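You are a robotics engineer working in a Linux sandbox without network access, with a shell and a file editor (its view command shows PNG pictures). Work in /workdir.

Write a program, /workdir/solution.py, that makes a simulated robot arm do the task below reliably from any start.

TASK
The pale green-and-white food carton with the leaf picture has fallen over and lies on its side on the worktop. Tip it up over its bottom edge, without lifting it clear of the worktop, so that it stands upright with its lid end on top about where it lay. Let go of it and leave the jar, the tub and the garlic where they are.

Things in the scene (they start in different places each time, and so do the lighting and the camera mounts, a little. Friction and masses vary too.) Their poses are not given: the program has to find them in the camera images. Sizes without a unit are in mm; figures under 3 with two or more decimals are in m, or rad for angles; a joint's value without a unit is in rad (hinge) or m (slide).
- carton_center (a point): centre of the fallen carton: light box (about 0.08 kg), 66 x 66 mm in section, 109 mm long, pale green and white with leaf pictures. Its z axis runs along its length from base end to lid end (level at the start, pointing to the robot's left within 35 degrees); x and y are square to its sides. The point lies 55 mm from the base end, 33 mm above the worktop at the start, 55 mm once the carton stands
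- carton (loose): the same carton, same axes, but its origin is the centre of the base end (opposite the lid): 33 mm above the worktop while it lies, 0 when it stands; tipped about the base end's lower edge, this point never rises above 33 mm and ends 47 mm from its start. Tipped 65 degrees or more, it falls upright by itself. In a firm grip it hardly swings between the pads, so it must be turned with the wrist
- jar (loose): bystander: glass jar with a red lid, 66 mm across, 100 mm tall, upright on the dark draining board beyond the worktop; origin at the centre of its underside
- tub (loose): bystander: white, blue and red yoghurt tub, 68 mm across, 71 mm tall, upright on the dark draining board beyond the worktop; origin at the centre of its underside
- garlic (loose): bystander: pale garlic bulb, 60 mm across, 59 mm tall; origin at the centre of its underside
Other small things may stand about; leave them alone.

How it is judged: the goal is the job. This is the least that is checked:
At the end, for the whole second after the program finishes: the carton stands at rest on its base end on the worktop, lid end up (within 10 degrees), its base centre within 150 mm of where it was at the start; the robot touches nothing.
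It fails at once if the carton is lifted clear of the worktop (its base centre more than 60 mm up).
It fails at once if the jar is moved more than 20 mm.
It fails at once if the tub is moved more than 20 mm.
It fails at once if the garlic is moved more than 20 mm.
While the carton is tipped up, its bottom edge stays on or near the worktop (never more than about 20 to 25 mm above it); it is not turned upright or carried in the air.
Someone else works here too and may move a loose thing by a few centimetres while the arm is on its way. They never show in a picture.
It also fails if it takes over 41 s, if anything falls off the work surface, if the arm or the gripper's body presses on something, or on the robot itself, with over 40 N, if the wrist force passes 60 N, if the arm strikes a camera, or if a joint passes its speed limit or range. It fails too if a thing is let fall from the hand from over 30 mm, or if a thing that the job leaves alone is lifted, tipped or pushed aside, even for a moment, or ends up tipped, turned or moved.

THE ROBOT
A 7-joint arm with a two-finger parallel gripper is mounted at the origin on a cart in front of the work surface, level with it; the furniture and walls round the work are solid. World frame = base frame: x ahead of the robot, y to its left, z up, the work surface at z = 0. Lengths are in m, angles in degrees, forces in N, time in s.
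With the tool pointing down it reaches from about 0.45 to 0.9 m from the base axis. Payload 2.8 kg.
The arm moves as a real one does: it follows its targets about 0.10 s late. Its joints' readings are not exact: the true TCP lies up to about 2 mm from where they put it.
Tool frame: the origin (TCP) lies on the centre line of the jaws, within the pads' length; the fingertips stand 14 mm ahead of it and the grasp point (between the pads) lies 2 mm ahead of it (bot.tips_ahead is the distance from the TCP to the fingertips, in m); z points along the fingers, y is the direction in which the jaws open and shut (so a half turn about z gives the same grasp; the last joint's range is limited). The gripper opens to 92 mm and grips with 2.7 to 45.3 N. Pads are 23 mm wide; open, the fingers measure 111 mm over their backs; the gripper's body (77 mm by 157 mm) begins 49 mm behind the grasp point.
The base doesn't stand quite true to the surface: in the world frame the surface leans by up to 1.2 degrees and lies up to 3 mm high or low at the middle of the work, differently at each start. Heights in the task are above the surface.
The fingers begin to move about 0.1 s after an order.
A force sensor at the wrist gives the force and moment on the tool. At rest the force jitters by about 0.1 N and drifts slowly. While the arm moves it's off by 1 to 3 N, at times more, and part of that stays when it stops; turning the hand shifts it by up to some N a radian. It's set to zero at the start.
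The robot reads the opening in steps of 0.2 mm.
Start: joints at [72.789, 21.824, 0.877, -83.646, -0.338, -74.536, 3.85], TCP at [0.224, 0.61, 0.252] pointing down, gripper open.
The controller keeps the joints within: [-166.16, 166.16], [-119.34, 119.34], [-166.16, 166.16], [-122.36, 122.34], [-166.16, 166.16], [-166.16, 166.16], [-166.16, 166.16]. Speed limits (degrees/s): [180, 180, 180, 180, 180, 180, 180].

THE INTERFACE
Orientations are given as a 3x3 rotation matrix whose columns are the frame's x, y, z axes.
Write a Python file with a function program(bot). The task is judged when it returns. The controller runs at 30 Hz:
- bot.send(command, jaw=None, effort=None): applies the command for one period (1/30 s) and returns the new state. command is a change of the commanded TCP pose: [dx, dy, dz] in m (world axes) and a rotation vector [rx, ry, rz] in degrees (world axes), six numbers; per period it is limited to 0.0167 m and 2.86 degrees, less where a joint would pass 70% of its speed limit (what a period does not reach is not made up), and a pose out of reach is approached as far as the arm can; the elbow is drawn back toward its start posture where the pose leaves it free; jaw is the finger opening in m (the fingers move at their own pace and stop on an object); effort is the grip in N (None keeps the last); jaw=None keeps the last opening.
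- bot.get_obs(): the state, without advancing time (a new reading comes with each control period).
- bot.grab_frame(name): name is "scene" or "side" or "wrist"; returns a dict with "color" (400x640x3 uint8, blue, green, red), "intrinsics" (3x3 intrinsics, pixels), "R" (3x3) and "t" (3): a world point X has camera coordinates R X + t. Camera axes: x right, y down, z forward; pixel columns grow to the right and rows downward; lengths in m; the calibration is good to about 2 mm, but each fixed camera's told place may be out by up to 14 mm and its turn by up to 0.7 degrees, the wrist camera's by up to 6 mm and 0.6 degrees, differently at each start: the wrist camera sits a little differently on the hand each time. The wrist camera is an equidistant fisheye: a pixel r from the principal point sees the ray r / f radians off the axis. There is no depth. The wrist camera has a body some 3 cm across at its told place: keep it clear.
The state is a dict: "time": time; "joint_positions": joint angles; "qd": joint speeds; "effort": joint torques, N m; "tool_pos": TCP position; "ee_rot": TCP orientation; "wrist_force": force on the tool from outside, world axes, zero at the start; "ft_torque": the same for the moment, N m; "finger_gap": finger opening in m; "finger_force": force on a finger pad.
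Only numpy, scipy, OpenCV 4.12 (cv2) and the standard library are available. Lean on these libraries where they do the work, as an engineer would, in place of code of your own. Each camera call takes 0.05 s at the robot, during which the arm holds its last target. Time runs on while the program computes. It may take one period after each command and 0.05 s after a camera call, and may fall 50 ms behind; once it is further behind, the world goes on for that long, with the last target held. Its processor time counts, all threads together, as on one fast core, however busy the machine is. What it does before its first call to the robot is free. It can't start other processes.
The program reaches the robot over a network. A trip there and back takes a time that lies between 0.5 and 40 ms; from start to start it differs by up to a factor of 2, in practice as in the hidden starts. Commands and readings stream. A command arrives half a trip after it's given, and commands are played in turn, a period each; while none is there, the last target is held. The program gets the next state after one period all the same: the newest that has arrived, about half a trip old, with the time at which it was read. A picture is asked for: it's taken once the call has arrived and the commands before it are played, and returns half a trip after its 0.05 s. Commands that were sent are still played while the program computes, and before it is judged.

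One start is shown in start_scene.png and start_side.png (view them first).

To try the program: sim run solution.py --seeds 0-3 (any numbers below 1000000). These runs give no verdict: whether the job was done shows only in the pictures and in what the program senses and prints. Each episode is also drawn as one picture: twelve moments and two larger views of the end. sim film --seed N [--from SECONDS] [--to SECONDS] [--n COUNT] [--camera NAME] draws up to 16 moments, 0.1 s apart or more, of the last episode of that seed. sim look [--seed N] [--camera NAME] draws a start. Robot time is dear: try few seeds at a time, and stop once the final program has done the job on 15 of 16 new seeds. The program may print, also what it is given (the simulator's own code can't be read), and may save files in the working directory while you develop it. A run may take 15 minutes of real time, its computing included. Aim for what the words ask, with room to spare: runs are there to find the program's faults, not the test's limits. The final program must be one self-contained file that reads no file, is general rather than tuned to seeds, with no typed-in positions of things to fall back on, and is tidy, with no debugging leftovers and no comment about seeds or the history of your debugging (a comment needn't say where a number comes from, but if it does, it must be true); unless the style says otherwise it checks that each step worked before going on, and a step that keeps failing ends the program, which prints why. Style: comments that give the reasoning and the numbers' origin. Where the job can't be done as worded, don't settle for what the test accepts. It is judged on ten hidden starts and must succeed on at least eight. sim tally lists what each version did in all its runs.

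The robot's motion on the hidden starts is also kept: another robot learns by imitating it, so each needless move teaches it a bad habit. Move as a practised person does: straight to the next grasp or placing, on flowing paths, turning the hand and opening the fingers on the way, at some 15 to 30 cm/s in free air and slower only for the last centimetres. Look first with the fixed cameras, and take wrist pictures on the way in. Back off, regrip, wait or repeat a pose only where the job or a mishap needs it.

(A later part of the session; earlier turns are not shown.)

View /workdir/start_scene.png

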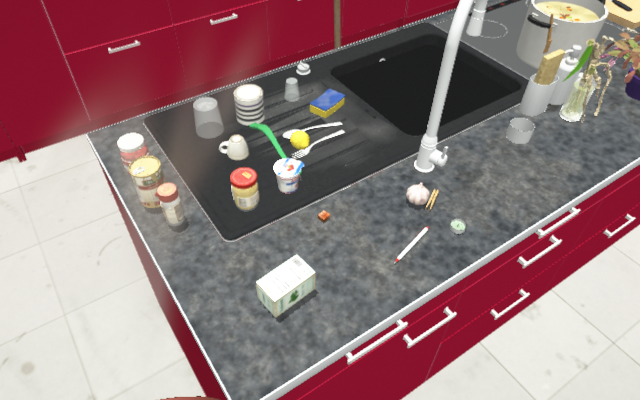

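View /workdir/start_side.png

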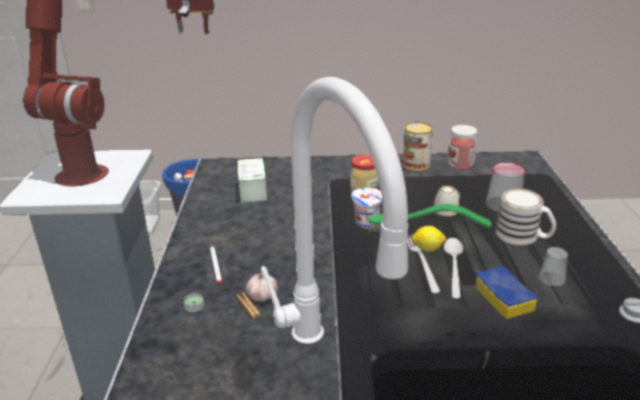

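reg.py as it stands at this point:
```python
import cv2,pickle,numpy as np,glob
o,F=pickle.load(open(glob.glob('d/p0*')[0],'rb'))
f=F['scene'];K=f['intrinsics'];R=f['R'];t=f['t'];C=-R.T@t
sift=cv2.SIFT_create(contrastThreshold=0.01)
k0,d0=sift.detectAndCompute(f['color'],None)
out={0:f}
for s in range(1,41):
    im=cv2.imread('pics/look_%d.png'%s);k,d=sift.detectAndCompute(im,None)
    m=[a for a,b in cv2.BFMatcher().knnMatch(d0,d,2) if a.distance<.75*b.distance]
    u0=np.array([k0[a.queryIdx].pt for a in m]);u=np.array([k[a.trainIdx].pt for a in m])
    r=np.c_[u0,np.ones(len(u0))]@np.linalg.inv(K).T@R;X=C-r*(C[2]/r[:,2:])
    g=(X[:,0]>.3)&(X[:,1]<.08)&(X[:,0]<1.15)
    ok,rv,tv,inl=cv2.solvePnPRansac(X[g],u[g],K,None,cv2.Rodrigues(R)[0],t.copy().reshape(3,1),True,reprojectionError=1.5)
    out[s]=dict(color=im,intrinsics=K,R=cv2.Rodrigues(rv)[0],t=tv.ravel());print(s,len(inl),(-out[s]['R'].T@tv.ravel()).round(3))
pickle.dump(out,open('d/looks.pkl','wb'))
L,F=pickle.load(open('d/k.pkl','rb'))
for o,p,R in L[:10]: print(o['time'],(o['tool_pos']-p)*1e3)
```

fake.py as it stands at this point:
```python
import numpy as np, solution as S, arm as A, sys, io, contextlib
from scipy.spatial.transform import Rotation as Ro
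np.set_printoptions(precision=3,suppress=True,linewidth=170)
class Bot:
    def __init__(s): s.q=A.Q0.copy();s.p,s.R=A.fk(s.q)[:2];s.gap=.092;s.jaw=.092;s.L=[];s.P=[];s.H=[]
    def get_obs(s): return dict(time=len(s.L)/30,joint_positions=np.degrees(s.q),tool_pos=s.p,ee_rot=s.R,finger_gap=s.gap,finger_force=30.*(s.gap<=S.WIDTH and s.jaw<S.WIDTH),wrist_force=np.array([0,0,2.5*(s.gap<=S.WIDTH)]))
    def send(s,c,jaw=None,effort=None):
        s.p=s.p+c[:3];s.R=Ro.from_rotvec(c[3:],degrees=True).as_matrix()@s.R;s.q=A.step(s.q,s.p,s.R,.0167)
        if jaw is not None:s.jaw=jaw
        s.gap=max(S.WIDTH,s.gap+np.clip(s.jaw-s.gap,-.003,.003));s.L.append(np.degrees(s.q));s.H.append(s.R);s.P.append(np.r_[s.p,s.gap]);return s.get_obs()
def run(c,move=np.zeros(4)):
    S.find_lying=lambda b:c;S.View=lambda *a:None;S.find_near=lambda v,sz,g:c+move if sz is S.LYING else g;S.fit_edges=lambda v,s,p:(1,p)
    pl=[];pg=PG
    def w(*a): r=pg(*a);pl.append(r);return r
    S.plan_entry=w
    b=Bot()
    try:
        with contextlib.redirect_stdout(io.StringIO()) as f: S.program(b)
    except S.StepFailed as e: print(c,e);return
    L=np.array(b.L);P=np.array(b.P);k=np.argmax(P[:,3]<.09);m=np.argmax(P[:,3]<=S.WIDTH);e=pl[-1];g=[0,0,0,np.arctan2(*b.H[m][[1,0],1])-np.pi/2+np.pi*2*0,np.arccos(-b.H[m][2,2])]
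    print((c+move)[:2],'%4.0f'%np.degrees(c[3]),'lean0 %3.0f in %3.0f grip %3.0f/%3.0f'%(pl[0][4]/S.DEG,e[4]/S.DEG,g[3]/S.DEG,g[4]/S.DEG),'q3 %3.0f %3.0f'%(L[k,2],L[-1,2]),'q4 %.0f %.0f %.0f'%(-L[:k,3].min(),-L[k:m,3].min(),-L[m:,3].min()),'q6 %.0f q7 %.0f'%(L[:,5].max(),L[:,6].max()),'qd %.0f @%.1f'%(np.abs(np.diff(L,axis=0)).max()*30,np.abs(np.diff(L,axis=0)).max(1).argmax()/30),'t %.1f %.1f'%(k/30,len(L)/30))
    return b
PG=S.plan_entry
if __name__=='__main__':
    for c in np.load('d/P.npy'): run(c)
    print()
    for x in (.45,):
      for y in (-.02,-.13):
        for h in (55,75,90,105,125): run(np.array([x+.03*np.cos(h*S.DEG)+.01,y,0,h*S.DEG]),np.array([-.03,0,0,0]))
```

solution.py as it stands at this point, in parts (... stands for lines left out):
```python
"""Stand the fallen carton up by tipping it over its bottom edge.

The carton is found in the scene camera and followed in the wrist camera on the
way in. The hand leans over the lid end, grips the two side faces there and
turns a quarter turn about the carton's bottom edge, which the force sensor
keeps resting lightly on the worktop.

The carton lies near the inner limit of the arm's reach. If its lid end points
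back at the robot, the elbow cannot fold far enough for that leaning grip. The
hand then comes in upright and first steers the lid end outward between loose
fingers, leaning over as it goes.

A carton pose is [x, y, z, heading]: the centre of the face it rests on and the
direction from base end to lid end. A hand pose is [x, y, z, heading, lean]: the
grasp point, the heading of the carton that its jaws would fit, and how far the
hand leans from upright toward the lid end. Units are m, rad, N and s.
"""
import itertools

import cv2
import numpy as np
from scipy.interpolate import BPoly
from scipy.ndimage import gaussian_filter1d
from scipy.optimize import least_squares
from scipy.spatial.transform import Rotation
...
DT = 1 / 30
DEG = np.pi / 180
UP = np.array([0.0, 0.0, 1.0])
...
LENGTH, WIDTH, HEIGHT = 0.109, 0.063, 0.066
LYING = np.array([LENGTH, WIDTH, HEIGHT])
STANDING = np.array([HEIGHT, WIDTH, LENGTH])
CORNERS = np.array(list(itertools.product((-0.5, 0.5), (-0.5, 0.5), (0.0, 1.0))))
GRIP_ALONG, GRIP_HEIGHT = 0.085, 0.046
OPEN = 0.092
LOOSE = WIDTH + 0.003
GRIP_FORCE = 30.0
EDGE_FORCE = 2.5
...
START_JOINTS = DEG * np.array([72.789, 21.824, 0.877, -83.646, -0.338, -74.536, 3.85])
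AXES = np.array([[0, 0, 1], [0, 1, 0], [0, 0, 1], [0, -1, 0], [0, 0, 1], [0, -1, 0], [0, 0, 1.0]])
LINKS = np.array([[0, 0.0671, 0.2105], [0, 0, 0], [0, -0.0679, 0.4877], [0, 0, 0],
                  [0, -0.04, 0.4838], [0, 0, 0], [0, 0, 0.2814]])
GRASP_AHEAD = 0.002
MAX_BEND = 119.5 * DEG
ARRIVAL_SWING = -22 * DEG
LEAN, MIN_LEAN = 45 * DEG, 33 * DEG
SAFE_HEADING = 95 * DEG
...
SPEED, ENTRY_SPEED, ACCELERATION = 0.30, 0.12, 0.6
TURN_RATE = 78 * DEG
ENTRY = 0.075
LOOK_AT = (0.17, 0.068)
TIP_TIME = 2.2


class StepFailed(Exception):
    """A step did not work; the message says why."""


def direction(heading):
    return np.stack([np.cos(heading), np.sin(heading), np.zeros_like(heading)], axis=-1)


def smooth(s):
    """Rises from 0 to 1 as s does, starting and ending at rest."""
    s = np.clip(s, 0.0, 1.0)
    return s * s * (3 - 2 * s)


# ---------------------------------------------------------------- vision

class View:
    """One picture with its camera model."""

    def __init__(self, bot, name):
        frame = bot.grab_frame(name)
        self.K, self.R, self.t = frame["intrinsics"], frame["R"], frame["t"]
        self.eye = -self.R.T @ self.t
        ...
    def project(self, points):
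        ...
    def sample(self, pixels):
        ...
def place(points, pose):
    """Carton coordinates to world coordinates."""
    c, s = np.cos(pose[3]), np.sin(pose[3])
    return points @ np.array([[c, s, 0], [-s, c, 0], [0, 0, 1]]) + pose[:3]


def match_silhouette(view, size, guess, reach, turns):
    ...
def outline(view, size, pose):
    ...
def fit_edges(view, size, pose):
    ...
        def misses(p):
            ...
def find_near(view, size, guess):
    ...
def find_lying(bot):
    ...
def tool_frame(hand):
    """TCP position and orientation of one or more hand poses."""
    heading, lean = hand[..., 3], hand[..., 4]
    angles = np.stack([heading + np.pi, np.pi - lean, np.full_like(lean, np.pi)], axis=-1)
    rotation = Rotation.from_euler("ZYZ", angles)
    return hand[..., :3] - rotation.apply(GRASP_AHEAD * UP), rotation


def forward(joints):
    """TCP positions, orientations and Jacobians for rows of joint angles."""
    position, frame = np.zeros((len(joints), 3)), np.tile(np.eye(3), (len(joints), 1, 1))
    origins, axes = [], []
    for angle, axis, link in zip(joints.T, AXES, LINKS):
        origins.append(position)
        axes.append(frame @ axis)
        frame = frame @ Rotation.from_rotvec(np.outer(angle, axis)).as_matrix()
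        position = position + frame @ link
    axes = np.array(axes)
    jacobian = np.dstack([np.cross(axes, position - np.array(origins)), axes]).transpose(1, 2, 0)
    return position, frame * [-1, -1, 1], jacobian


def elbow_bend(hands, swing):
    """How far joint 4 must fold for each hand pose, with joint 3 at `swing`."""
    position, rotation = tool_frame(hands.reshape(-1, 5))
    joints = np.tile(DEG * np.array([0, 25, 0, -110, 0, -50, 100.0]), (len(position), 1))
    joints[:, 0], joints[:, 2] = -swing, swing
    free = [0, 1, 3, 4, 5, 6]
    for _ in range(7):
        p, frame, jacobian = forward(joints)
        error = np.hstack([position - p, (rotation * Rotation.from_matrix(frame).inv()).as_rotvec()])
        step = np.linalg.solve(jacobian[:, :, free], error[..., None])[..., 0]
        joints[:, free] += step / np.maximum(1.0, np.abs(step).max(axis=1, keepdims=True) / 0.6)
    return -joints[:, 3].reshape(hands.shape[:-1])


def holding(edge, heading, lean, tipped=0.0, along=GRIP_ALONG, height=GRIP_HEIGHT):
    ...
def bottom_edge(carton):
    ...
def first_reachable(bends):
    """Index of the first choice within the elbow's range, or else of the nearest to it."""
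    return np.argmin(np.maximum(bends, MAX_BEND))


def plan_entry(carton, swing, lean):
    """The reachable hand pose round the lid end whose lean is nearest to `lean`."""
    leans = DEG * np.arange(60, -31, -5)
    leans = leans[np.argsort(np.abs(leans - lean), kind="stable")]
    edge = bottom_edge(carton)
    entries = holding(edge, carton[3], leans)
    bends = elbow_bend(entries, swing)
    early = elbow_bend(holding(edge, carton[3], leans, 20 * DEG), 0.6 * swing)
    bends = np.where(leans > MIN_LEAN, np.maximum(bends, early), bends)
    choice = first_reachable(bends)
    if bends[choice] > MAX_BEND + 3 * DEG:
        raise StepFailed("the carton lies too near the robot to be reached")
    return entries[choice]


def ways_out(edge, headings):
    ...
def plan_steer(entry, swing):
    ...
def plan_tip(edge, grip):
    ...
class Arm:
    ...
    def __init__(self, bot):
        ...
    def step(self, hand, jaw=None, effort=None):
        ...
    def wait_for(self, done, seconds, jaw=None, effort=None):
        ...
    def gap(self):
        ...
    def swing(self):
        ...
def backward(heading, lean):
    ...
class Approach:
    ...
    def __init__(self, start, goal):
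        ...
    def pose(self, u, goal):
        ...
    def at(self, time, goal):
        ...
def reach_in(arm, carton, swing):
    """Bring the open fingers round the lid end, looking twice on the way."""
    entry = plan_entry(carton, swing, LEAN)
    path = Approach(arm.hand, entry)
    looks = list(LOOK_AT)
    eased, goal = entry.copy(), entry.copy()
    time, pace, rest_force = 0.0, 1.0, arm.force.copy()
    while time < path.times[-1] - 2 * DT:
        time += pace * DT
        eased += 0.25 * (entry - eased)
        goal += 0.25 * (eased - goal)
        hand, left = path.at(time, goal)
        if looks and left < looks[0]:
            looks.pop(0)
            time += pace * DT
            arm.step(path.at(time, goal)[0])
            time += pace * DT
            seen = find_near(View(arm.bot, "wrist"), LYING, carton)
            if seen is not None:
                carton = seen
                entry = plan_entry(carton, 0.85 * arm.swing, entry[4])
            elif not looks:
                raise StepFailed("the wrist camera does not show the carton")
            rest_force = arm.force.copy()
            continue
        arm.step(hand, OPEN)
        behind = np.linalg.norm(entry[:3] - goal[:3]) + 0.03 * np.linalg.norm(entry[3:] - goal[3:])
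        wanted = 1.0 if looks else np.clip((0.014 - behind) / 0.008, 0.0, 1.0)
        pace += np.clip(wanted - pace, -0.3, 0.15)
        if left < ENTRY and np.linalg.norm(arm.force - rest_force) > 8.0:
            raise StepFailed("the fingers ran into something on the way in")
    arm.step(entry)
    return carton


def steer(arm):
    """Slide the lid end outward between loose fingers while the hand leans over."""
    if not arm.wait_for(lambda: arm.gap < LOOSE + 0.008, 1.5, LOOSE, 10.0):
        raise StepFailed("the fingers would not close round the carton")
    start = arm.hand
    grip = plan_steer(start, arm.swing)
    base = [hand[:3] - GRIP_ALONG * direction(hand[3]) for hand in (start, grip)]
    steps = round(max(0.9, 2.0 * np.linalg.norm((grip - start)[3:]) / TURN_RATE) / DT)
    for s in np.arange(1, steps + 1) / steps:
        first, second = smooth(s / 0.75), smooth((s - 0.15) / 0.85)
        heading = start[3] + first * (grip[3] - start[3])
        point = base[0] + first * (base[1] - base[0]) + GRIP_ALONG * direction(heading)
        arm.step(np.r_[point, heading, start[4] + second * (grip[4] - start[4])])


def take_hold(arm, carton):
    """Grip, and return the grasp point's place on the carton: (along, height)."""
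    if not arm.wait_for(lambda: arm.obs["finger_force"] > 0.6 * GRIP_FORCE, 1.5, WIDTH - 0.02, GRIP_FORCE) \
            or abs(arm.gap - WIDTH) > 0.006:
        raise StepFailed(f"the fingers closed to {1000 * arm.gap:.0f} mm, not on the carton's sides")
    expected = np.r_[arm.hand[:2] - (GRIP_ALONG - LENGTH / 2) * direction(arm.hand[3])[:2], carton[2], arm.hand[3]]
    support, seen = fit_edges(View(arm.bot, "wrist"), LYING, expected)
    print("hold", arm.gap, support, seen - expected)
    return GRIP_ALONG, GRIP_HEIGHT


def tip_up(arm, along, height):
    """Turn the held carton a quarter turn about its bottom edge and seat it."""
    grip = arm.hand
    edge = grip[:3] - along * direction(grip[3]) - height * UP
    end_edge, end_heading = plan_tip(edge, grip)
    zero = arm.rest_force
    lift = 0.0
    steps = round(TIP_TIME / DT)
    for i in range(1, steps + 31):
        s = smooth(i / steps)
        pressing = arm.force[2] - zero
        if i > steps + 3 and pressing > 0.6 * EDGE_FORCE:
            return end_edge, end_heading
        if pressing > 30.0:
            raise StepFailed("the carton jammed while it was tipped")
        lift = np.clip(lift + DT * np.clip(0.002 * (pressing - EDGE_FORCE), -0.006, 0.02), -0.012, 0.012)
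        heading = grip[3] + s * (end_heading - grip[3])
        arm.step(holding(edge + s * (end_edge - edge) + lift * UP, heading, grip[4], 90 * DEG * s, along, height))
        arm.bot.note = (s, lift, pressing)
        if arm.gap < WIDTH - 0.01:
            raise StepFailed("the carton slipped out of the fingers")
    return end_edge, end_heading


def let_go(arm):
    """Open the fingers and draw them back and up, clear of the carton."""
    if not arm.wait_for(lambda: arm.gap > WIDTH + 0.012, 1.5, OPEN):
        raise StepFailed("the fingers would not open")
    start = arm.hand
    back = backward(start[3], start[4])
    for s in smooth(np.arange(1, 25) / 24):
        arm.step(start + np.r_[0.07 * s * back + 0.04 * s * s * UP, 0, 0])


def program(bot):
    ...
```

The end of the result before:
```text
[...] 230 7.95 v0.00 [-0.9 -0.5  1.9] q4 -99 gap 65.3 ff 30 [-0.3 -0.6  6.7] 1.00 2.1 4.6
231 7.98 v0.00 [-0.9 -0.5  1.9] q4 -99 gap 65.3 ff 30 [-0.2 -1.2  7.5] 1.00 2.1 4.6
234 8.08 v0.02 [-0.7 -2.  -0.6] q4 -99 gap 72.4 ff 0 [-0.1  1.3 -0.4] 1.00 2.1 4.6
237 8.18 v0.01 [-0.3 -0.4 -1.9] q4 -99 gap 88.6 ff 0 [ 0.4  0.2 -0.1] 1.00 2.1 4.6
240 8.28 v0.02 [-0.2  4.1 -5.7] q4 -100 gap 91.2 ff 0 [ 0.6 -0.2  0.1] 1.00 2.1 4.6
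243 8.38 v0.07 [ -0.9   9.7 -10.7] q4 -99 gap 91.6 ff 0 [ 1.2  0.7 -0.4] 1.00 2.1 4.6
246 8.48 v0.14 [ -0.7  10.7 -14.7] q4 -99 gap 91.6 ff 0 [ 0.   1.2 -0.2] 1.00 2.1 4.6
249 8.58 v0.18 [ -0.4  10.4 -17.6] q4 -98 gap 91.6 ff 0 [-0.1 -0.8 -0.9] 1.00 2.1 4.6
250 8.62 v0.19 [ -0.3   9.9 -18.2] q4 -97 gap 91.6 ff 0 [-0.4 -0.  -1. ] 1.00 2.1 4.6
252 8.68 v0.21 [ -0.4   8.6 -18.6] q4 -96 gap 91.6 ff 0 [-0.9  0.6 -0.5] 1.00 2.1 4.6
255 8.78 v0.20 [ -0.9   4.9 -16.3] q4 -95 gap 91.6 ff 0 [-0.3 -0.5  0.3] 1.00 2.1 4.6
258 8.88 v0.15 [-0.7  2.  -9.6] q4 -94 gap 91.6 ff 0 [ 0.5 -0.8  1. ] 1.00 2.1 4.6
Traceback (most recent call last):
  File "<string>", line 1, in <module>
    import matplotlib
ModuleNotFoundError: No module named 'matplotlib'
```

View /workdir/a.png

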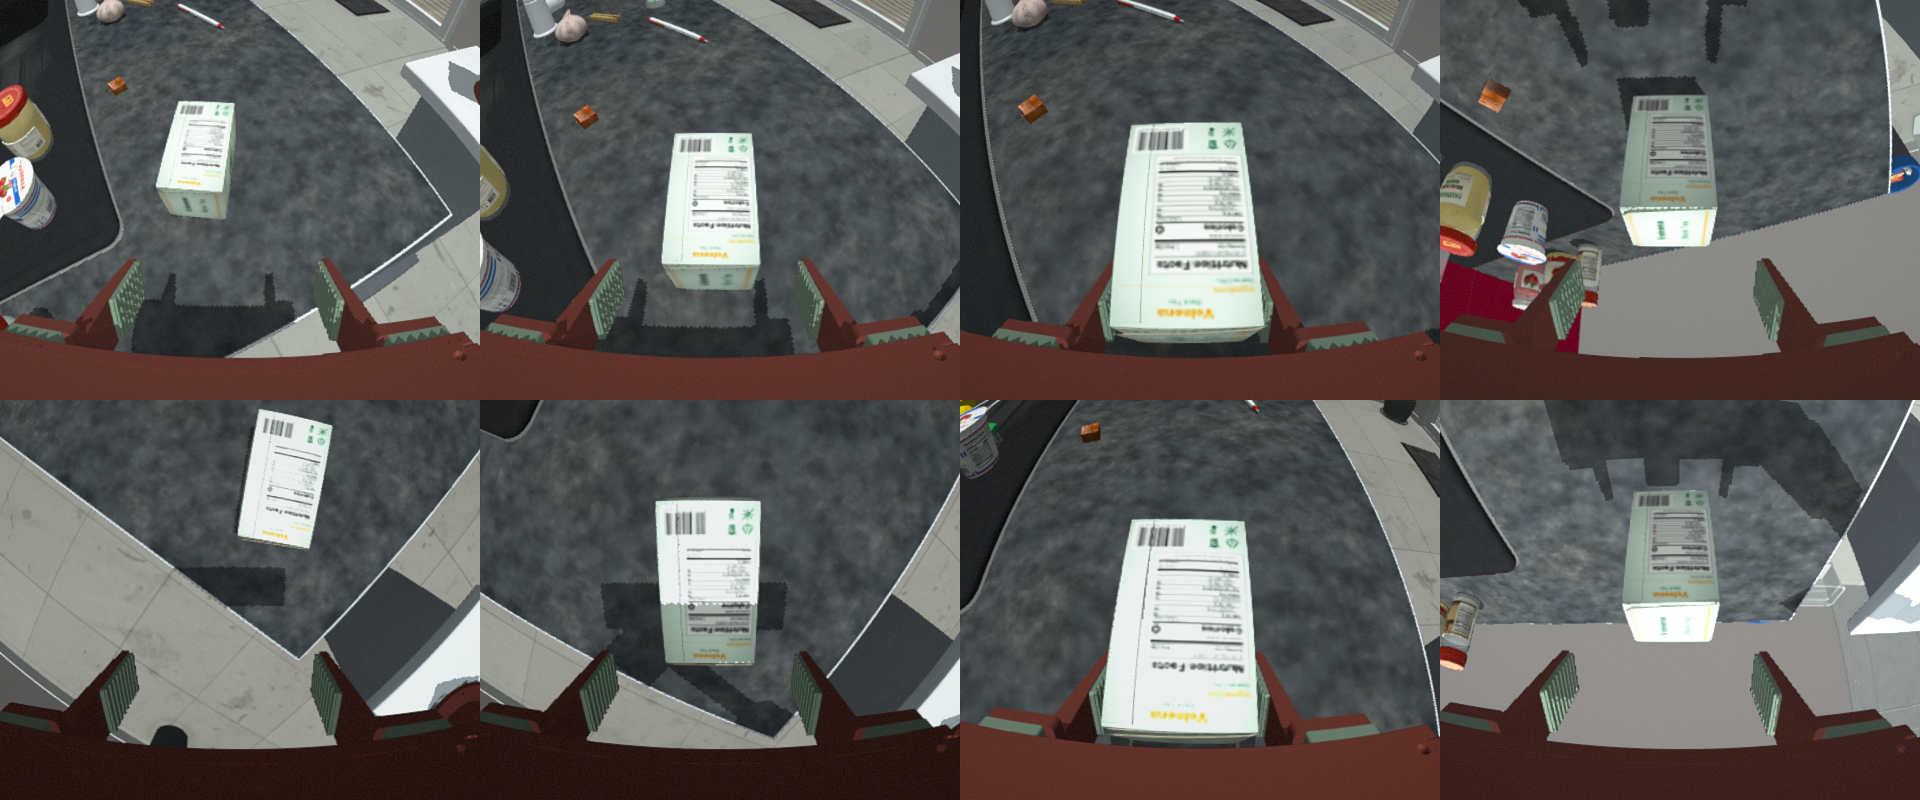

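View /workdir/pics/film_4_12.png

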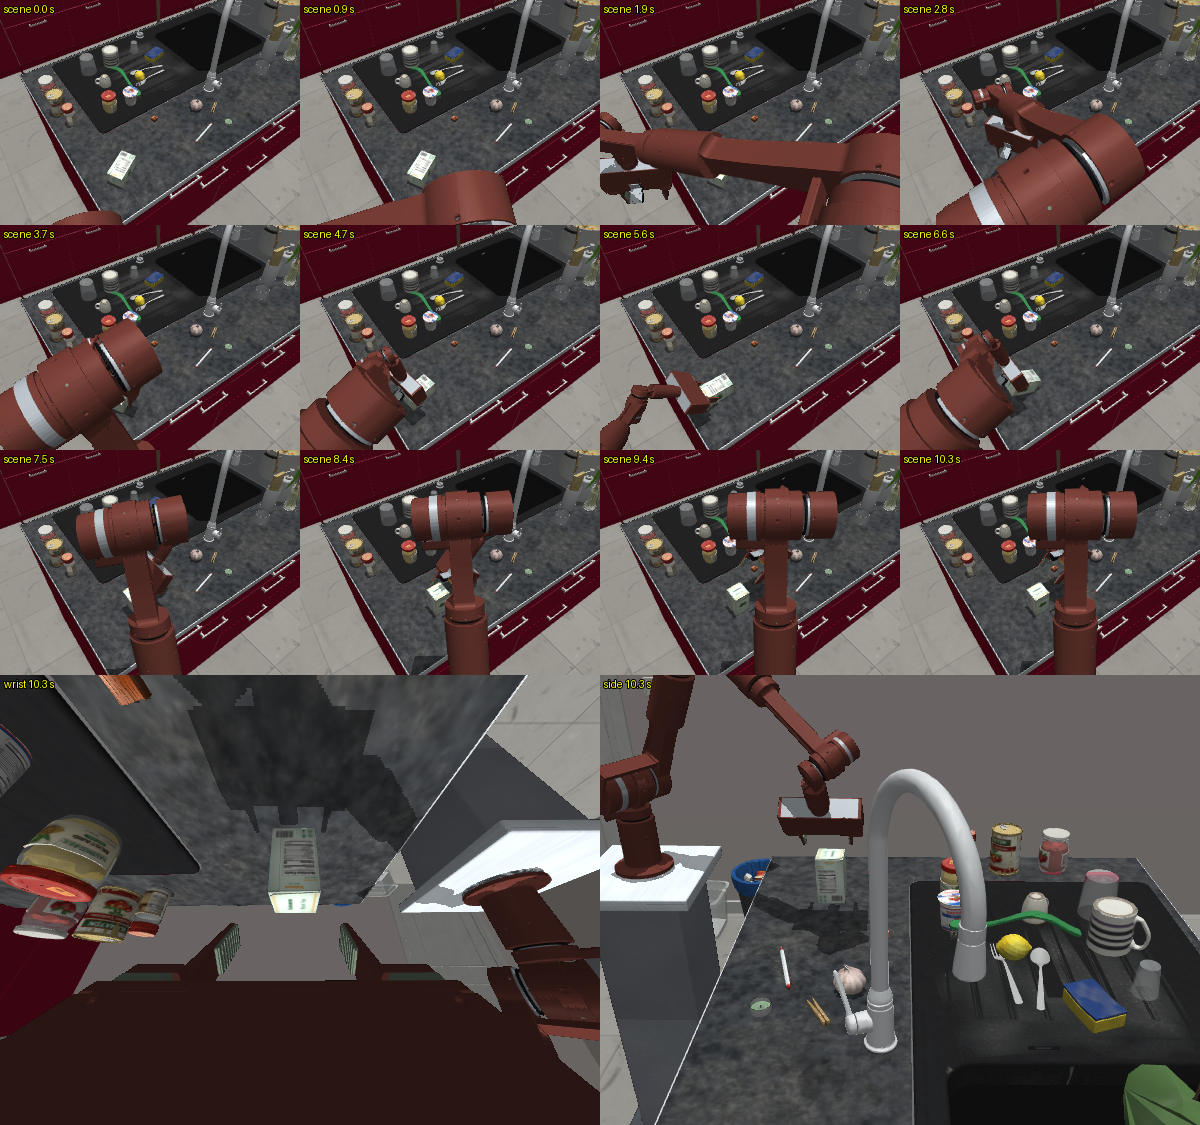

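```bash
cd /workdir; cat > solution.py <<'E'
"""Stand the fallen carton up by tipping it over its bottom edge.

The carton is found with a fixed camera and followed with the wrist camera on
the way in. The hand leans over the lid end, grips the two side faces there and
makes a quarter turn about the carton's bottom edge, which the force sensor
keeps resting lightly on the worktop.

The carton lies near the inner limit of the arm's reach. If its lid end points
back at the robot, the elbow cannot fold far enough for that leaning grip. The
hand then comes in more upright and first steers the lid end outward between
loose fingers, leaning over as it goes.

A carton pose is [x, y, z, heading]: the centre of the face it rests on and the
direction from base end to lid end. A hand pose is [x, y, z, heading, lean]: the
grasp point, the heading of a carton that would fit its jaws, and how far the
hand leans from upright toward the lid end. Units are m, rad, N and s.
"""
import itertools

import cv2
import numpy as np
from scipy.interpolate import BPoly
from scipy.ndimage import gaussian_filter1d
from scipy.optimize import least_squares
from scipy.spatial.transform import Rotation

cv2.setNumThreads(1)  # the time of all threads counts, and the images are small

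DT = 1 / 30
DEG = np.pi / 180
UP = np.array([0.0, 0.0, 1.0])

# ---- The carton
LENGTH, WIDTH = 0.109, 0.066  # from the task
# Its outline in the wrist pictures measures a little less than that.
LYING = np.array([0.108, 0.063, 0.065])
STANDING = LYING[::-1]
CORNERS = np.array(list(itertools.product((-0.5, 0.5), (-0.5, 0.5), (0.0, 1.0))))

# ---- The grip
# Grasp point, from the base end and above the worktop. The 23 mm pads lie wholly
# on the side faces, and the lid's top edge, 31 mm away, stays well short of the
# gripper's body, which begins 49 mm behind the grasp point.
GRIP_ALONG, GRIP_HEIGHT = 0.085, 0.046
# A lean of 45 degrees shares the quarter turn evenly, so the hand is never near
# the worktop. Gripped at less than MIN_LEAN, the wrist camera would end up
# within about 7 cm of it.
LEAN, MIN_LEAN = 45 * DEG, 33 * DEG
# With a larger heading, the hand would come down toward the jar and the tub.
SAFE_HEADING = 95 * DEG
OPEN = 0.092
LOOSE = WIDTH + 0.002  # guides the carton but lets the pads turn against it
GRIP_FORCE = 30.0      # firm, so that the carton turns with the wrist
EDGE_FORCE = 3.0       # on the bottom edge: just above the sensor's error in motion

# ---- The arm
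START_JOINTS = DEG * np.array([72.789, 21.824, 0.877, -83.646, -0.338, -74.536, 3.85])  # from the task
# Joint axes and the link after each joint, fitted to the robot's joint and TCP readings.
AXES = np.array([[0, 0, 1], [0, 1, 0], [0, 0, 1], [0, -1, 0], [0, 0, 1], [0, -1, 0], [0, 0, 1.0]])
LINKS = np.array([[0, 0.0671, 0.2105], [0, 0, 0], [0, -0.0679, 0.4877], [0, 0, 0],
                  [0, -0.04, 0.4838], [0, 0, 0], [0, 0, 0.2814]])
GRASP_AHEAD = 0.002     # of the TCP, from the task
MAX_BEND = 119.5 * DEG  # joint 4: 3 degrees short of its limit
# Joint 3 ("swing") shifts the elbow sideways, which gains a few degrees of bend.
# The way in leaves it at about this angle; the controller then lets it fade to 0.
ARRIVAL_SWING = -22 * DEG

# ---- Motion
SPEED, ENTRY_SPEED, ACCELERATION = 0.30, 0.12, 0.6
TURN_RATE = 78 * DEG  # the controller allows 86 degrees/s
ENTRY = 0.075         # length of the straight run onto the carton
# Path left at each wrist picture. The fingertips come level with the carton at
# 43 mm or less, so the last picture leaves room to stop if it has been moved.
LOOK_AT = (0.17, 0.068)
TIP_TIME = 2.2   # the turn peaks at 61 degrees/s
ATTEMPTS = 3     # each takes under 10 s of the 41 s allowed


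class StepFailed(Exception):
    """A step did not work; the message says why."""


def direction(heading):
    return np.stack([np.cos(heading), np.sin(heading), np.zeros_like(heading)], axis=-1)


def backward(heading, lean):
    """Unit vector from the fingertips toward the wrist."""
    return np.sin(lean) * direction(heading) + np.cos(lean) * UP


def smooth(s):
    """Rises from 0 to 1 as s does, starting and ending at rest."""
    s = np.clip(s, 0.0, 1.0)
    return s * s * (3 - 2 * s)


def capped(vector, limit):
    return vector / max(1.0, np.linalg.norm(vector) / limit)


# ---------------------------------------------------------------- vision

class View:
    """One picture with its camera model."""

    def __init__(self, bot, name):
        frame = bot.grab_frame(name)
        self.K, self.R, self.t = frame["intrinsics"], frame["R"], frame["t"]
        self.eye = -self.R.T @ self.t
        self.on_wrist = name == "wrist"
        # The weakest colour channel is high only on pale things: the dark
        # worktop, the red hand and the red cupboards all come out low.
        blue, green, red = cv2.split(frame["color"])
        self.pale = np.minimum(np.minimum(blue, green), red).astype(np.float32)
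        # The gripper's body fills the wrist picture from about row 350 down.
        self.last_row = 340 if self.on_wrist else len(self.pale)

    def project(self, points):
        c = points @ self.R.T + self.t
        if self.on_wrist:  # equidistant fisheye
            r = np.maximum(np.hypot(c[..., 0], c[..., 1]), 1e-9)
            scale = np.arctan2(r, c[..., 2]) / r
        else:
            scale = 1.0 / c[..., 2]
        return c[..., :2] * scale[..., None] * np.diag(self.K)[:2] + self.K[:2, 2]

    def sample(self, pixels):
        return cv2.remap(self.pale, pixels.astype(np.float32), None, cv2.INTER_LINEAR)


def place(points, pose):
    """Carton coordinates to world coordinates."""
    c, s = np.cos(pose[3]), np.sin(pose[3])
    return points @ np.array([[c, s, 0], [-s, c, 0], [0, 0, 1]]) + pose[:3]


def match_silhouette(view, size, guess, reach, turns):
    """Coarse search round a guess for a pale box on a dark ground: (score 0..1, pose).

    The picture is redrawn as a plan at the height of the box's top, where the
    silhouette keeps nearly the same shape wherever the box is.
    """
    cell, half = 0.003, 40
    top = guess[2] + size[2]
    n = int(reach / cell) + half
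    offsets = np.arange(-n, n + 1) * cell
    x, y = np.meshgrid(guess[0] + offsets, guess[1] + offsets)
    plan = view.sample(view.project(np.dstack([x, y, np.full_like(x, top)])))
    best = (0.0, guess)
    if not plan.any():
        return best
    # Taken relative to the worktop and clipped, lit and shaded faces count alike.
    worktop = np.percentile(plan[plan > 0], 40)
    plan = np.clip(plan / worktop, 1.1, 2.1).astype(np.float32)
    for heading in guess[3] + turns:
        rays = place(CORNERS * size, np.r_[guess[:3], heading]) - view.eye
        flat = view.eye[:2] + rays[:, :2] * (top - view.eye[2]) / rays[:, 2:]
        hull = cv2.convexHull(np.rint(((flat - guess[:2]) / cell + half) * 16).astype(np.int32))
        inside = cv2.fillConvexPoly(np.zeros((2 * half + 1,) * 2, np.float32), hull, 1.0, shift=4)
        rim = cv2.dilate(inside, np.ones((9, 9))) - inside
        scores = cv2.matchTemplate(plan, inside / inside.sum() - rim / rim.sum(), cv2.TM_CCORR)
        _, score, _, (col, row) = cv2.minMaxLoc(scores)
        if score > best[0]:
            best = (score, np.array([x[0, col + half], y[row + half, 0], guess[2], heading]))
    return best


def outline(view, size, pose):
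    """Points on the box's silhouette (carton coordinates), with its outward normals in the picture."""
    eye = place(view.eye - pose[:3], np.array([0, 0, 0, -pose[3]]))
    low, high = CORNERS[0] * size, CORNERS[-1] * size
    points, tangents = [], []
    for a, b in itertools.combinations(CORNERS * size, 2):
        along = a != b
        facing = np.where(a == high, eye > high, eye < low)
        # An edge is on the silhouette if just one of its two faces is seen.
        if along.sum() == 1 and facing[~along].sum() == 1:
            points.append(a + np.linspace(0.12, 0.88, 12)[:, None] * (b - a))
            tangents.append(np.tile(b - a, (12, 1)))
    points, tangents = np.vstack(points), np.vstack(tangents)
    pixels = view.project(place(points, pose))
    along = view.project(place(points + 0.01 * tangents, pose)) - pixels
    normals = along[:, ::-1] * [1, -1] / np.linalg.norm(along, axis=1, keepdims=True)
    middle = view.project(place(UP * size / 2, pose))
    normals *= np.sign(np.sum(normals * (pixels - middle), axis=1, keepdims=True))
    seen = pixels[:, 1] < view.last_row
    return points[seen], normals[seen]


def fit_edges(view, size, pose):
    """Pull the box's silhouette onto pale-to-dark edges: (share within 2 pixels of one, pose)."""
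    pixels_per_m = view.K[0, 0] / np.linalg.norm(view.eye - pose[:3])
    # Only the wrist camera is near enough to tell the height from the box's size.
    z_weight = 300.0 if view.on_wrist else 6000.0
    for span in (0.010, 0.005, 0.003):
        points, normals = outline(view, size, pose)
        if len(points) < 24:
            return 0.0, pose
        pixels = view.project(place(points, pose))
        width = max(3.0, span * pixels_per_m)
        steps = np.arange(-width, width, 0.25)
        profiles = view.sample(pixels[:, None] + steps[:, None] * normals[:, None])
        # The square root lifts the edges of shaded faces against those of the print.
        drop = -gaussian_filter1d(np.sqrt(profiles), 4, axis=1, order=1, mode="nearest")
        edges = pixels + steps[drop.argmax(axis=1), None] * normals
        sharp = drop.max(axis=1) > 0.08

        def misses(p):
            across = np.sum((view.project(place(points, p)) - edges) * normals, axis=1)
            return np.r_[across[sharp], z_weight * p[2]]

        fit = least_squares(misses, pose, loss="soft_l1", f_scale=0.7, x_scale=[1, 1, 1, 20], max_nfev=8)
        pose = fit.x
    return np.sum(np.abs(fit.fun[:-1]) < 2.0) / len(points), pose


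def find_near(view, size, guess):
    """The carton's pose if it is within about 7 cm and 25 degrees of the guess, else None."""
    _, pose = match_silhouette(view, size, guess, 0.06, DEG * np.arange(-20, 21, 10))
    score, pose = match_silhouette(view, size, pose, 0.02, DEG * np.arange(-6, 7, 3))
    support, pose = fit_edges(view, size, pose)
    # The worktop is within 3 mm and 1.2 degrees of z = 0, the wrist camera within
    # 6 mm of its told place: a fit much higher or lower is not the carton.
    return pose if score > 0.35 and support > 0.5 and abs(pose[2]) < 0.018 else None


def find_lying(bot, cameras):
    """Search the worktop in front of the robot for the fallen carton, lid end to the left."""
    middle = np.array([0.6, 0.0, 0.0, 90 * DEG])
    for name in cameras:
        view = View(bot, name)
        _, pose = match_silhouette(view, LYING, middle, 0.25, DEG * np.arange(-40, 41, 10))
        pose = find_near(view, LYING, pose)
        if pose is not None:
            return pose
    raise StepFailed("no lying carton is in sight")


# ---------------------------------------------------------------- reach

def tool_frame(hand):
    """TCP position and orientation of one or more hand poses.

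    The wrist camera is put on the side of the base end: there it looks down on
    the whole carton while the hand leans over the lid end.
    """
    heading, lean = hand[..., 3], hand[..., 4]
    angles = np.stack([heading + np.pi, np.pi - lean, np.full_like(lean, np.pi)], axis=-1)
    rotation = Rotation.from_euler("ZYZ", angles)
    return hand[..., :3] - rotation.apply(GRASP_AHEAD * UP), rotation


def forward(joints):
    """TCP positions, orientations and Jacobians for rows of joint angles."""
    position, frame = np.zeros((len(joints), 3)), np.tile(np.eye(3), (len(joints), 1, 1))
    origins, axes = [], []
    for angle, axis, link in zip(joints.T, AXES, LINKS):
        origins.append(position)
        axes.append(frame @ axis)
        frame = frame @ Rotation.from_rotvec(np.outer(angle, axis)).as_matrix()
        position = position + frame @ link
    axes = np.array(axes)
    jacobian = np.dstack([np.cross(axes, position - np.array(origins)), axes]).transpose(1, 2, 0)
    return position, frame * [-1, -1, 1], jacobian  # the tool is mounted a half turn round


def elbow_bend(hands, swing):
    """How far joint 4 must fold for each hand pose, with joint 3 at `swing`.

    Newton's method from a typical elbow-up posture, on all poses at once so that
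    the arm need not wait for it.
    """
    position, rotation = tool_frame(hands)
    joints = np.tile(DEG * np.array([0, 25, 0, -110, 0, -50, 100.0]), (len(hands), 1))
    joints[:, 0], joints[:, 2] = -swing, swing
    free = [0, 1, 3, 4, 5, 6]
    for _ in range(7):
        p, frame, jacobian = forward(joints)
        error = np.hstack([position - p, (rotation * Rotation.from_matrix(frame).inv()).as_rotvec()])
        step = np.linalg.solve(jacobian[:, :, free], error[..., None])[..., 0]
        joints[:, free] += step / np.maximum(1.0, np.abs(step).max(axis=1, keepdims=True) / 0.6)
    return -joints[:, 3]


def first_reachable(bends):
    """Index of the first choice within the elbow's range, or else of the nearest to it."""
    return np.argmin(np.maximum(bends, MAX_BEND))


def bottom_edge(carton):
    """Middle of the lower edge of the lying carton's base end."""
    return carton[:3] - LENGTH / 2 * direction(carton[3])


def holding(edge, heading, lean, tipped=0.0, along=GRIP_ALONG):
    """Hand poses on a carton that was gripped at `lean` and then tipped about its bottom edge."""
    heading, lean, tipped = np.broadcast_arrays(heading, lean, tipped)
    out = along * np.cos(tipped) - GRIP_HEIGHT * np.sin(tipped)
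    up = along * np.sin(tipped) + GRIP_HEIGHT * np.cos(tipped)
    point = edge + out[..., None] * direction(heading) + up[..., None] * UP
    return np.concatenate([point, np.stack([heading, lean - tipped], axis=-1)], axis=-1)


def edge_held(hand, along=GRIP_ALONG):
    """The bottom edge of a lying carton in the hand."""
    return hand[:3] - along * direction(hand[3]) - GRIP_HEIGHT * UP


def plan_entry(carton, swing, lean):
    """The reachable hand pose round the lid end whose lean is nearest to `lean`."""
    # Beyond these leans the gripper's body comes near the worktop or the carton's top.
    leans = DEG * np.arange(60, -26, -5)
    leans = leans[np.argsort(np.abs(leans - lean), kind="stable")]
    edge = bottom_edge(carton)
    entries = holding(edge, carton[3], leans)
    bends = elbow_bend(entries, swing)
    # A lean that is to be tipped from must also suit the start of the tip.
    tipping = elbow_bend(holding(edge, carton[3], leans, 20 * DEG), 0.6 * swing)
    bends = np.where(leans > MIN_LEAN, np.maximum(bends, tipping), bends)
    choice = first_reachable(bends)
    if bends[choice] > MAX_BEND + 4 * DEG:
        raise StepFailed("the carton lies too near the robot to be reached")
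    return entries[choice]


def slides_and_turns(edge, first_heading, last_heading):
    """Ways to gain reach, mildest first: turn the carton, then also slide it from the robot."""
    outward = np.r_[edge[:2], 0.0] / np.hypot(*edge[:2])
    slides = np.outer(np.repeat([0.0, 0.02, 0.04], 6), outward)
    return slides, np.tile(np.linspace(first_heading, last_heading, 6), 3)


def plan_steer(entry, swing):
    """The leaning hand pose that needs the least steering of the lying carton."""
    edge = edge_held(entry)
    slides, headings = slides_and_turns(edge, min(entry[3], SAFE_HEADING), min(entry[3], 70 * DEG))
    grips = holding(edge + slides, headings, LEAN)
    return grips[first_reachable(elbow_bend(grips, 0.3 * swing))]


def plan_tip(edge, grip, swing):
    """The slide and turn, mostly none, that keep the tip within the elbow's range."""
    heading = min(grip[3], SAFE_HEADING)
    slides, headings = slides_and_turns(edge, heading, max(heading, 85 * DEG))
    turns = headings - grip[3]
    bends = [elbow_bend(holding(edge + s * slides, grip[3] + s * turns, grip[4], s * 90 * DEG), 0.3 * swing)
             for s in (0.55, 1.0)]
    choice = first_reachable(np.max(bends, axis=0))
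    return slides[choice], turns[choice]


# ---------------------------------------------------------------- motion

class Arm:
    """Streams hand poses to the robot and keeps track of what has been commanded."""

    def __init__(self, bot):
        self.bot = bot
        self.obs = bot.get_obs()
        # The commanded pose starts at the start joints; the first reading is a few mm off it.
        position, frame, _ = forward(START_JOINTS[None])
        self.position, self.rotation = position[0], Rotation.from_matrix(frame[0])
        heading = np.arctan2(frame[0, 1, 0], frame[0, 0, 0]) + np.pi
        self.hand = np.r_[self.position - GRASP_AHEAD * UP, heading, 0.0]
        self.force = np.zeros(3)  # lightly smoothed

    def step(self, hand, jaw=None, effort=None):
        position, rotation = tool_frame(hand)
        # Capped just inside the controller's limits, so that any rest is sent next time.
        shift = capped(position - self.position, 0.0165)
        turn = capped((rotation * self.rotation.inv()).as_rotvec(degrees=True), 2.85)
        self.obs = self.bot.send(np.r_[shift, turn], jaw=jaw, effort=effort)
        self.position = self.position + shift
        self.rotation = Rotation.from_rotvec(turn, degrees=True) * self.rotation
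        self.hand = hand
        self.force = (self.force + self.obs["wrist_force"]) / 2

    def move_fingers(self, jaw, effort, done):
        """Hold still until done() is true, for 1 s at most; tells whether it came true."""
        for _ in range(30):
            if done():
                break
            self.step(self.hand, jaw, effort)
        return done()

    @property
    def gap(self):
        return self.obs["finger_gap"]

    @property
    def swing(self):
        return DEG * self.obs["joint_positions"][2]


class Approach:
    """A curve (u from 0 to 1) that runs into a straight entry (u from 1 to 2).

    It is timed once, but drawn anew for each goal so that the goal may shift.
    """

    def __init__(self, start, goal):
        self.start = start
        self.u = np.linspace(0, 2, 241)
        moves = np.diff(self.pose(self.u, goal), axis=0)
        length, turn = np.linalg.norm(moves[:, :3], axis=1), np.linalg.norm(moves[:, 3:], axis=1)
        self.left = np.r_[np.cumsum(length[::-1])[::-1], 0]
        # A turn counts as the distance that takes as long. Braking is at half the acceleration.
        step = np.maximum(np.maximum(length, turn * SPEED / TURN_RATE), 1e-6)
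        s = np.r_[0, np.cumsum(step)]
        speed = np.sqrt(np.minimum.reduce([
            np.full_like(s, SPEED ** 2), 2 * ACCELERATION * s, ACCELERATION * (s[-1] - s),
            ENTRY_SPEED ** 2 + ACCELERATION * np.maximum(self.left - ENTRY, 0)]))
        self.times = np.r_[0, np.cumsum(2 * step / (speed[1:] + speed[:-1]))]

    def pose(self, u, goal):
        back = backward(goal[3], np.clip(goal[4], 0, 40 * DEG))
        gate = goal[:3] + ENTRY * back
        span = np.linalg.norm(gate - self.start[:3])
        bend = gate + 0.16 * span * back
        # The curve bows away from the base, which spares the elbow.
        bow = (self.start[:3] + bend) / 2
        bow[:2] *= 1 + 0.25 * span
        curve = BPoly(np.array([self.start[:3], bow, bend, gate])[:, None], [0, 1])
        first = np.minimum(u, 1.0)
        point = curve(first) - np.multiply.outer(u - first, ENTRY * back)
        # The hand has finished turning shortly before the straight part.
        turned = np.minimum(u / 0.92, 1.0)
        heading = self.start[3] + (goal[3] - self.start[3]) * turned * (2 - turned)
        lean = self.start[4] + (goal[4] - self.start[4]) * smooth(turned)
        return np.concatenate([point, np.stack([heading, lean], axis=-1)], axis=-1)

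    def at(self, time, goal):
        """The hand pose at this time, and the length of path left."""
        u = np.interp(time, self.times, self.u)
        return self.pose(u, goal), np.interp(u, self.u, self.left)


# ---------------------------------------------------------------- the steps of the job

def reach_in(arm, carton, swing):
    """Bring the open fingers round the lid end, looking on the way in case the carton was moved."""
    entry = plan_entry(carton, swing, LEAN)
    path = Approach(arm.hand, entry)
    looks = list(LOOK_AT)
    eased, goal = entry.copy(), entry.copy()
    time, pace, free_force = 0.0, 1.0, arm.force
    while time < path.times[-1] - 2 * DT:
        # Two smoothing stages in turn blend a new entry pose into the path.
        change = 0.25 * (entry - eased)
        eased += np.r_[capped(change[:3], 0.15 * DT), capped(change[3:], 50 * DEG * DT)]
        goal += 0.25 * (eased - goal)
        time += pace * DT
        hand, left = path.at(time, goal)
        if looks and left < looks[0]:
            # A picture holds the target for about two periods. Going one period
            # further before it and one after it keeps the lagging arm moving.
            looks.pop(0)
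            arm.step(path.at(time + DT, goal)[0])
            time += 2 * DT
            seen = find_near(View(arm.bot, "wrist"), LYING, carton)
            if seen is not None:
                carton = seen
                entry = plan_entry(carton, 0.85 * arm.swing, entry[4])
            elif not looks:
                raise StepFailed("the wrist camera does not show the carton")
            free_force = arm.force
            continue
        arm.step(hand, OPEN)
        if not looks:
            # The open fingers have 13 mm of room a side: go in only when lined up within that.
            off_line = np.linalg.norm((entry - goal) * [1, 1, 1, 0.06, 0.06])
            pace += np.clip(np.clip((0.013 - off_line) / 0.007, 0, 1) - pace, -0.3, 0.15)
            if np.linalg.norm(arm.force - free_force) > 9.0:  # three times the sensor's error
                raise StepFailed("the fingers ran into something on the way in")
    arm.step(entry)
    return carton


def steer(arm):
    """Slide the lid end outward between loose fingers while the hand leans over."""
    start = arm.hand
    grip = plan_steer(start, arm.swing)
    if not arm.move_fingers(LOOSE, 10.0, lambda: arm.gap < LOOSE + 0.015):
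        raise StepFailed("the fingers would not close round the carton")
    edge, slide = edge_held(start), edge_held(grip) - edge_held(start)
    turn, lean = (grip - start)[3:]
    steps = round(max(0.9, 2 * np.hypot(turn, lean) / TURN_RATE) / DT)
    for s in np.arange(1, steps + 1) / steps:
        # The turn leads, as it is what makes room for the lean.
        first, second = smooth(s / 0.75), smooth((s - 0.15) / 0.85)
        arm.step(holding(edge + first * slide, start[3] + first * turn, start[4] + second * lean))


def take_hold(arm, carton):
    """Grip the carton; returns how far from its base end the grasp point is."""
    squeeze = WIDTH - 0.02
    arm.step(arm.hand, squeeze, GRIP_FORCE)
    # While the fingers close there is time to see where the carton sits between them.
    heading = arm.hand[3]
    centre = edge_held(arm.hand) + LENGTH / 2 * direction(heading)
    seen = find_near(View(arm.bot, "wrist"), LYING, np.r_[centre[:2], carton[2], heading])
    along = GRIP_ALONG if seen is None else (arm.hand[:3] - bottom_edge(seen)) @ direction(heading)
    gripped = arm.move_fingers(squeeze, GRIP_FORCE, lambda: arm.obs["finger_force"] > 0.6 * GRIP_FORCE
                               and arm.gap < WIDTH + 0.004)
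    if not gripped or arm.gap < WIDTH - 0.006:
        raise StepFailed(f"the fingers closed to {1000 * arm.gap:.0f} mm, not on the carton's sides")
    if abs(along - GRIP_ALONG) > 0.015:
        raise StepFailed("the carton is not held near its lid end")
    return along


def tip_up(arm, along):
    """Turn the carton upright about its bottom edge and seat it; returns its new pose."""
    grip, free_force = arm.hand, arm.force[2]
    edge = edge_held(grip, along)
    slide, turn = plan_tip(edge, grip, arm.swing)
    steps = round(TIP_TIME / DT)
    lift, way_back = -0.0015, []  # begin by pressing a little, so the edge stays down from the start
    for i in range(1, steps + 45):
        s = smooth(i / steps)
        pressing = arm.force[2] - free_force
        if i > steps + 2 and pressing > EDGE_FORCE / 2:
            break
        if arm.gap < WIDTH - 0.01:
            raise StepFailed("the carton slipped out of the fingers")
        if pressing > 25.0:
            for hand in reversed(way_back):
                arm.step(hand)
            raise StepFailed("the carton jammed, and was laid down again")
        # The edge's place is known to about 8 mm only, so its height is found by
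        # feel. Arm and grip give way at a few N/mm; 2 mm/s per N is then steady
        # in spite of the arm's lag.
        lift = np.clip(lift + DT * np.clip(0.002 * (pressing - EDGE_FORCE), -0.008, 0.02), -0.015, 0.015)
        way_back.append(arm.hand)
        arm.step(holding(edge + s * slide + lift * UP, grip[3] + s * turn, grip[4], s * 90 * DEG, along))
    else:
        print("No contact was felt under the base; it is lowered as far as is safe.")
    heading = grip[3] + turn
    return np.r_[edge + slide - WIDTH / 2 * direction(heading), heading]


def let_go(arm):
    """Open the fingers and draw them back and up, clear of the carton."""
    if not arm.move_fingers(OPEN, None, lambda: arm.gap > WIDTH + 0.012):
        raise StepFailed("the fingers would not open")
    start = arm.hand
    back = backward(start[3], start[4])
    for s in smooth(np.arange(1, 25) / 24):  # 10 cm in 0.8 s
        arm.step(start + np.r_[0.07 * s * back + 0.04 * s * s * UP, 0, 0])


def stand_carton_up(arm):
    carton, swing = find_lying(arm.bot, ("scene", "side")), ARRIVAL_SWING
    for attempt in range(1, ATTEMPTS + 1):
        start = arm.hand
        try:
            carton = reach_in(arm, carton, swing)
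            if arm.hand[4] < MIN_LEAN:
                steer(arm)
            standing = tip_up(arm, take_hold(arm, carton))
        except StepFailed as failure:
            if arm.hand is start:  # it could not even set off, so trying again is of no use
                raise
            print(f"Attempt {attempt}: {failure}.")
            standing = None
        let_go(arm)
        if standing is not None and find_near(View(arm.bot, "wrist"), STANDING, standing) is not None:
            return
        carton, swing = find_lying(arm.bot, ("wrist", "scene", "side")), 0.5 * arm.swing
        if standing is not None:
            print(f"Attempt {attempt}: the carton did not stay up.")
            if (carton - standing)[:3] @ direction(standing[3]) < 0:
                raise StepFailed("the carton fell the other way; tipping it again would put it on its lid")
    raise StepFailed(f"the carton is still lying after {ATTEMPTS} attempts")


def program(bot):
    try:
        stand_carton_up(Arm(bot))
        print("The carton stands upright.")
    except StepFailed as failure:
        print(f"Stopped: {failure}.")
E
cat > logger.py <<'E'

class _Log:
    def __init__(s,b): s.b=b;s.L=[];s.F=[];s.note=None
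    def get_obs(s): return s.b.get_obs()
    def send(s,c,jaw=None,effort=None):
        o=s.b.send(c,jaw=jaw,effort=effort);s.L.append((o,np.array(c),jaw,s.note));return o
    def grab_frame(s,n):
        f=s.b.grab_frame(n);s.F.append((n,len(s.L),f,s.b.get_obs()));return f
_program,_fn,_fe,_tip,_ms=program,find_near,fit_edges,tip_up,match_silhouette
_st={}
def match_silhouette(*a):
    r=_ms(*a);_st['sc']=r[0];return r
def fit_edges(*a):
    r=_fe(*a);_st['su']=r[0];return r
def find_near(v,sz,g):
    r=_fn(v,sz,g);_st['G'].append((sz,g,r))
    print('  see %.2f %.2f'%(_st['sc'],_st['su']),None if r is None else '%s d=%s'%(r*[1e3,1e3,1e3,1/DEG],(r-g)*[1e3,1e3,1e3,1/DEG]));return r
def tip_up(arm,along):
    n=len(arm.bot.L);z=arm.force[2];h=arm.hand;r=_tip(arm,along);f=np.array([l[0]['wrist_force'][2]-z for l in arm.bot.L[n:]])
    print('  tip along %.1f'%(along*1e3),h[3:]/DEG,'end %.0f'%(r[3]/DEG),'F',np.array([c.mean() for c in np.array_split(f,11)]));return r
def program(bot):
    import pickle,os,time
    np.set_printoptions(precision=1,suppress=True,linewidth=200)
    b=_Log(bot);_st['G']=[]
    try: _program(b)
    finally:
        n='/workdir/d/r%d_%d.pkl'%(time.time()*10%1e7,os.getpid())
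        pickle.dump((b.L,b.F),open(n,'wb'));pickle.dump(_st['G'],open(n+'g','wb'));print('  log',n,'q4 %.1f'%min(l[0]['joint_positions'][3] for l in b.L),'maxdt %.2f'%np.diff([l[0]['time'] for l in b.L]).max())
E
sed -i 's/S.find_lying=lambda b:c/S.find_lying=lambda b,n:c/; s/S.find_near=lambda v,sz,g:c+move if sz is S.LYING else g/S.find_near=lambda v,sz,g:c+move if sz is S.LYING and b.jaw>.09 else g/; s/    L=np.array(b.L)/    if "upright" not in f.getvalue() or "Att" in f.getvalue(): print(f.getvalue())\n    L=np.array(b.L)/; s/2.5\*(s.gap<=S.WIDTH)/3.*(s.n>3)/; s/s.gap=.092;/s.gap=.092;s.n=0;/; s/        if jaw is not None:s.jaw=jaw/        s.n=(s.n+1)*(s.gap<=S.WIDTH)\n        if jaw is not None:s.jaw=jaw/' fake.py; python3 fake.py | tail -22
cat > t7.py <<'E'
import solution as S,pickle,numpy as np,glob,time
np.set_printoptions(precision=3,suppress=True)
class B:
    def __init__(s,f):s.f=f
    def grab_frame(s,n):return s.f
def fl(f,n):
    try:return S.find_lying(B(f),(n,))
    except S.StepFailed:return None
P=np.load('d/P.npy')
D=[fl(f,'scene') for f in pickle.load(open('d/looks.pkl','rb')).values()];print(sum(d is None for d in D),np.abs(np.array([d-p for d,p in zip(D,P) if d is not None])).max(0))
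L,F=pickle.load(open('d/k.pkl','rb'))
for o,f in F: print([fl(f[n],n) for n in('wrist','scene','side')])
for n in sorted(glob.glob('d/r*.pkl')):
    L,F=pickle.load(open(n,'rb'));print(n,[fl(f[2],f[0]) for f in F])
E
python3 t7.py
```

```text
[ 0.478 -0.079]   96 lean0  15 in  15 grip  85/ 45 q3 -24  -3 q4 119 119 115 q6 -41 q7 134 qd 91 @5.7 t 3.7 7.9
[ 0.538 -0.123]   85 lean0  45 in  45 grip  85/ 45 q3 -28   3 q4 107 108 109 q6 -50 q7 130 qd 81 @5.1 t 3.9 7.4
[ 0.49  -0.064]   78 lean0  45 in  45 grip  78/ 45 q3 -27  -4 q4 108 108 114 q6 -50 q7 137 qd 91 @5.2 t 3.8 7.3
[ 0.472 -0.09 ]  122 lean0   0 in   0 grip -270/ 45 q3 -22  -5 q4 118 118 113 q6 -40 q7 124 qd 106 @4.3 t 3.6 8.4
[ 0.456 -0.026]   98 lean0   0 in   0 grip -270/ 45 q3 -22  -7 q4 119 119 118 q6 -43 q7 134 qd 96 @5.9 t 3.6 8.1
[ 0.464 -0.083]  124 lean0   0 in   0 grip -270/ 45 q3 -22  -5 q4 119 119 114 q6 -40 q7 125 qd 108 @4.2 t 3.6 8.4
[ 0.486 -0.084]   82 lean0  45 in  45 grip  82/ 45 q3 -27  -3 q4 112 112 115 q6 -49 q7 136 qd 92 @5.1 t 3.8 7.3
[ 0.497 -0.071]   80 lean0  45 in  45 grip  80/ 45 q3 -27  -3 q4 108 109 113 q6 -50 q7 136 qd 89 @5.2 t 3.8 7.3
[ 0.495 -0.101]   99 lean0  20 in  20 grip -270/ 45 q3 -24  -0 q4 118 118 115 q6 -40 q7 132 qd 89 @5.7 t 3.7 7.9
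[ 0.491 -0.031]   72 lean0  45 in  45 grip  72/ 45 q3 -26  -7 q4 103 103 115 q6 -50 q7 139 qd 93 @5.3 t 3.8 7.3
[ 0.553 -0.056]   60 lean0  45 in  45 grip  60/ 45 q3 -25  -4 q4 94 89 112 q6 -50 q7 138 qd 86 @5.6 t 4.0 7.5

[ 0.447 -0.02 ]   55 lean0  45 in  45 grip  55/ 45 q3 -25  -7 q4 101 101 119 q6 -49 q7 146 qd 121 @5.5 t 4.0 7.5
[ 0.438 -0.02 ]   75 lean0  45 in  45 grip  75/ 45 q3 -26  -9 q4 111 111 118 q6 -49 q7 142 qd 99 @5.2 t 3.8 7.3
[ 0.43 -0.02]   90 lean0  30 in -20 grip  82/ 45 q3 -16  -7 q4 120 121 119 q6 -43 q7 140 qd 106 @4.9 t 4.0 9.0
[ 0.422 -0.02 ]  105 lean0  -5 in -20 grip  85/ 45 q3 -21 -10 q4 119 121 119 q6 -43 q7 135 qd 112 @4.4 t 3.5 8.6
[ 0.413 -0.02 ]  125 lean0 -10 in -15 grip  85/ 45 q3 -22 -11 q4 120 122 118 q6 -42 q7 134 qd 118 @4.3 t 3.4 8.6
[ 0.447 -0.13 ]   55 lean0  45 in  45 grip  55/ 45 q3 -27 -11 q4 104 105 119 q6 -49 q7 141 qd 100 @5.7 t 4.1 7.6
[ 0.438 -0.13 ]   75 lean0  45 in  60 grip  75/ 60 q3 -28  -7 q4 113 114 119 q6 -49 q7 146 qd 96 @5.4 t 3.9 7.4
[ 0.43 -0.13]   90 lean0  10 in  -5 grip  74/ 45 q3 -22  -8 q4 119 119 117 q6 -43 q7 133 qd 100 @4.4 t 3.8 8.5
[ 0.422 -0.13 ]  105 lean0   0 in -10 grip  75/ 45 q3 -23  -9 q4 118 119 116 q6 -42 q7 130 qd 109 @4.5 t 3.8 8.7
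[ 0.413 -0.13 ]  125 lean0  -5 in -10 grip  75/ 45 q3 -24  -9 q4 119 120 115 q6 -41 q7 128 qd 112 @4.6 t 3.7 9.0
0 [0.003 0.001 0.    0.04 ]
[array([ 0.551, -0.102, -0.   ,  1.025]), array([ 0.546, -0.107,  0.   ,  0.975]), None]
[array([ 0.549, -0.1  ,  0.   ,  1.01 ]), array([ 0.547, -0.108,  0.   ,  0.98 ]), None]
[array([ 0.549, -0.1  ,  0.001,  1.009]), array([ 0.546, -0.108,  0.   ,  0.991]), None]
[array([ 0.55 , -0.098,  0.005,  0.997]), array([ 0.547, -0.108,  0.   ,  0.978]), None]
[array([ 0.546, -0.102,  0.003,  1.006]), None, None]
d/r2154668.pkl [array([ 0.546, -0.107,  0.   ,  0.973]), array([ 0.55 , -0.102, -0.   ,  1.023]), array([ 0.549, -0.1  ,  0.001,  1.008]), array([ 0.547, -0.099,  0.002,  1.035]), array([ 0.574, -0.074, -0.   ,  2.491])]
d/r2154883.pkl [array([ 0.458, -0.054, -0.   ,  2.123]), array([ 0.457, -0.054, -0.003,  2.083]), array([ 0.457, -0.053, -0.004,  2.081]), array([ 0.481, -0.047, -0.002,  1.558]), None]
```

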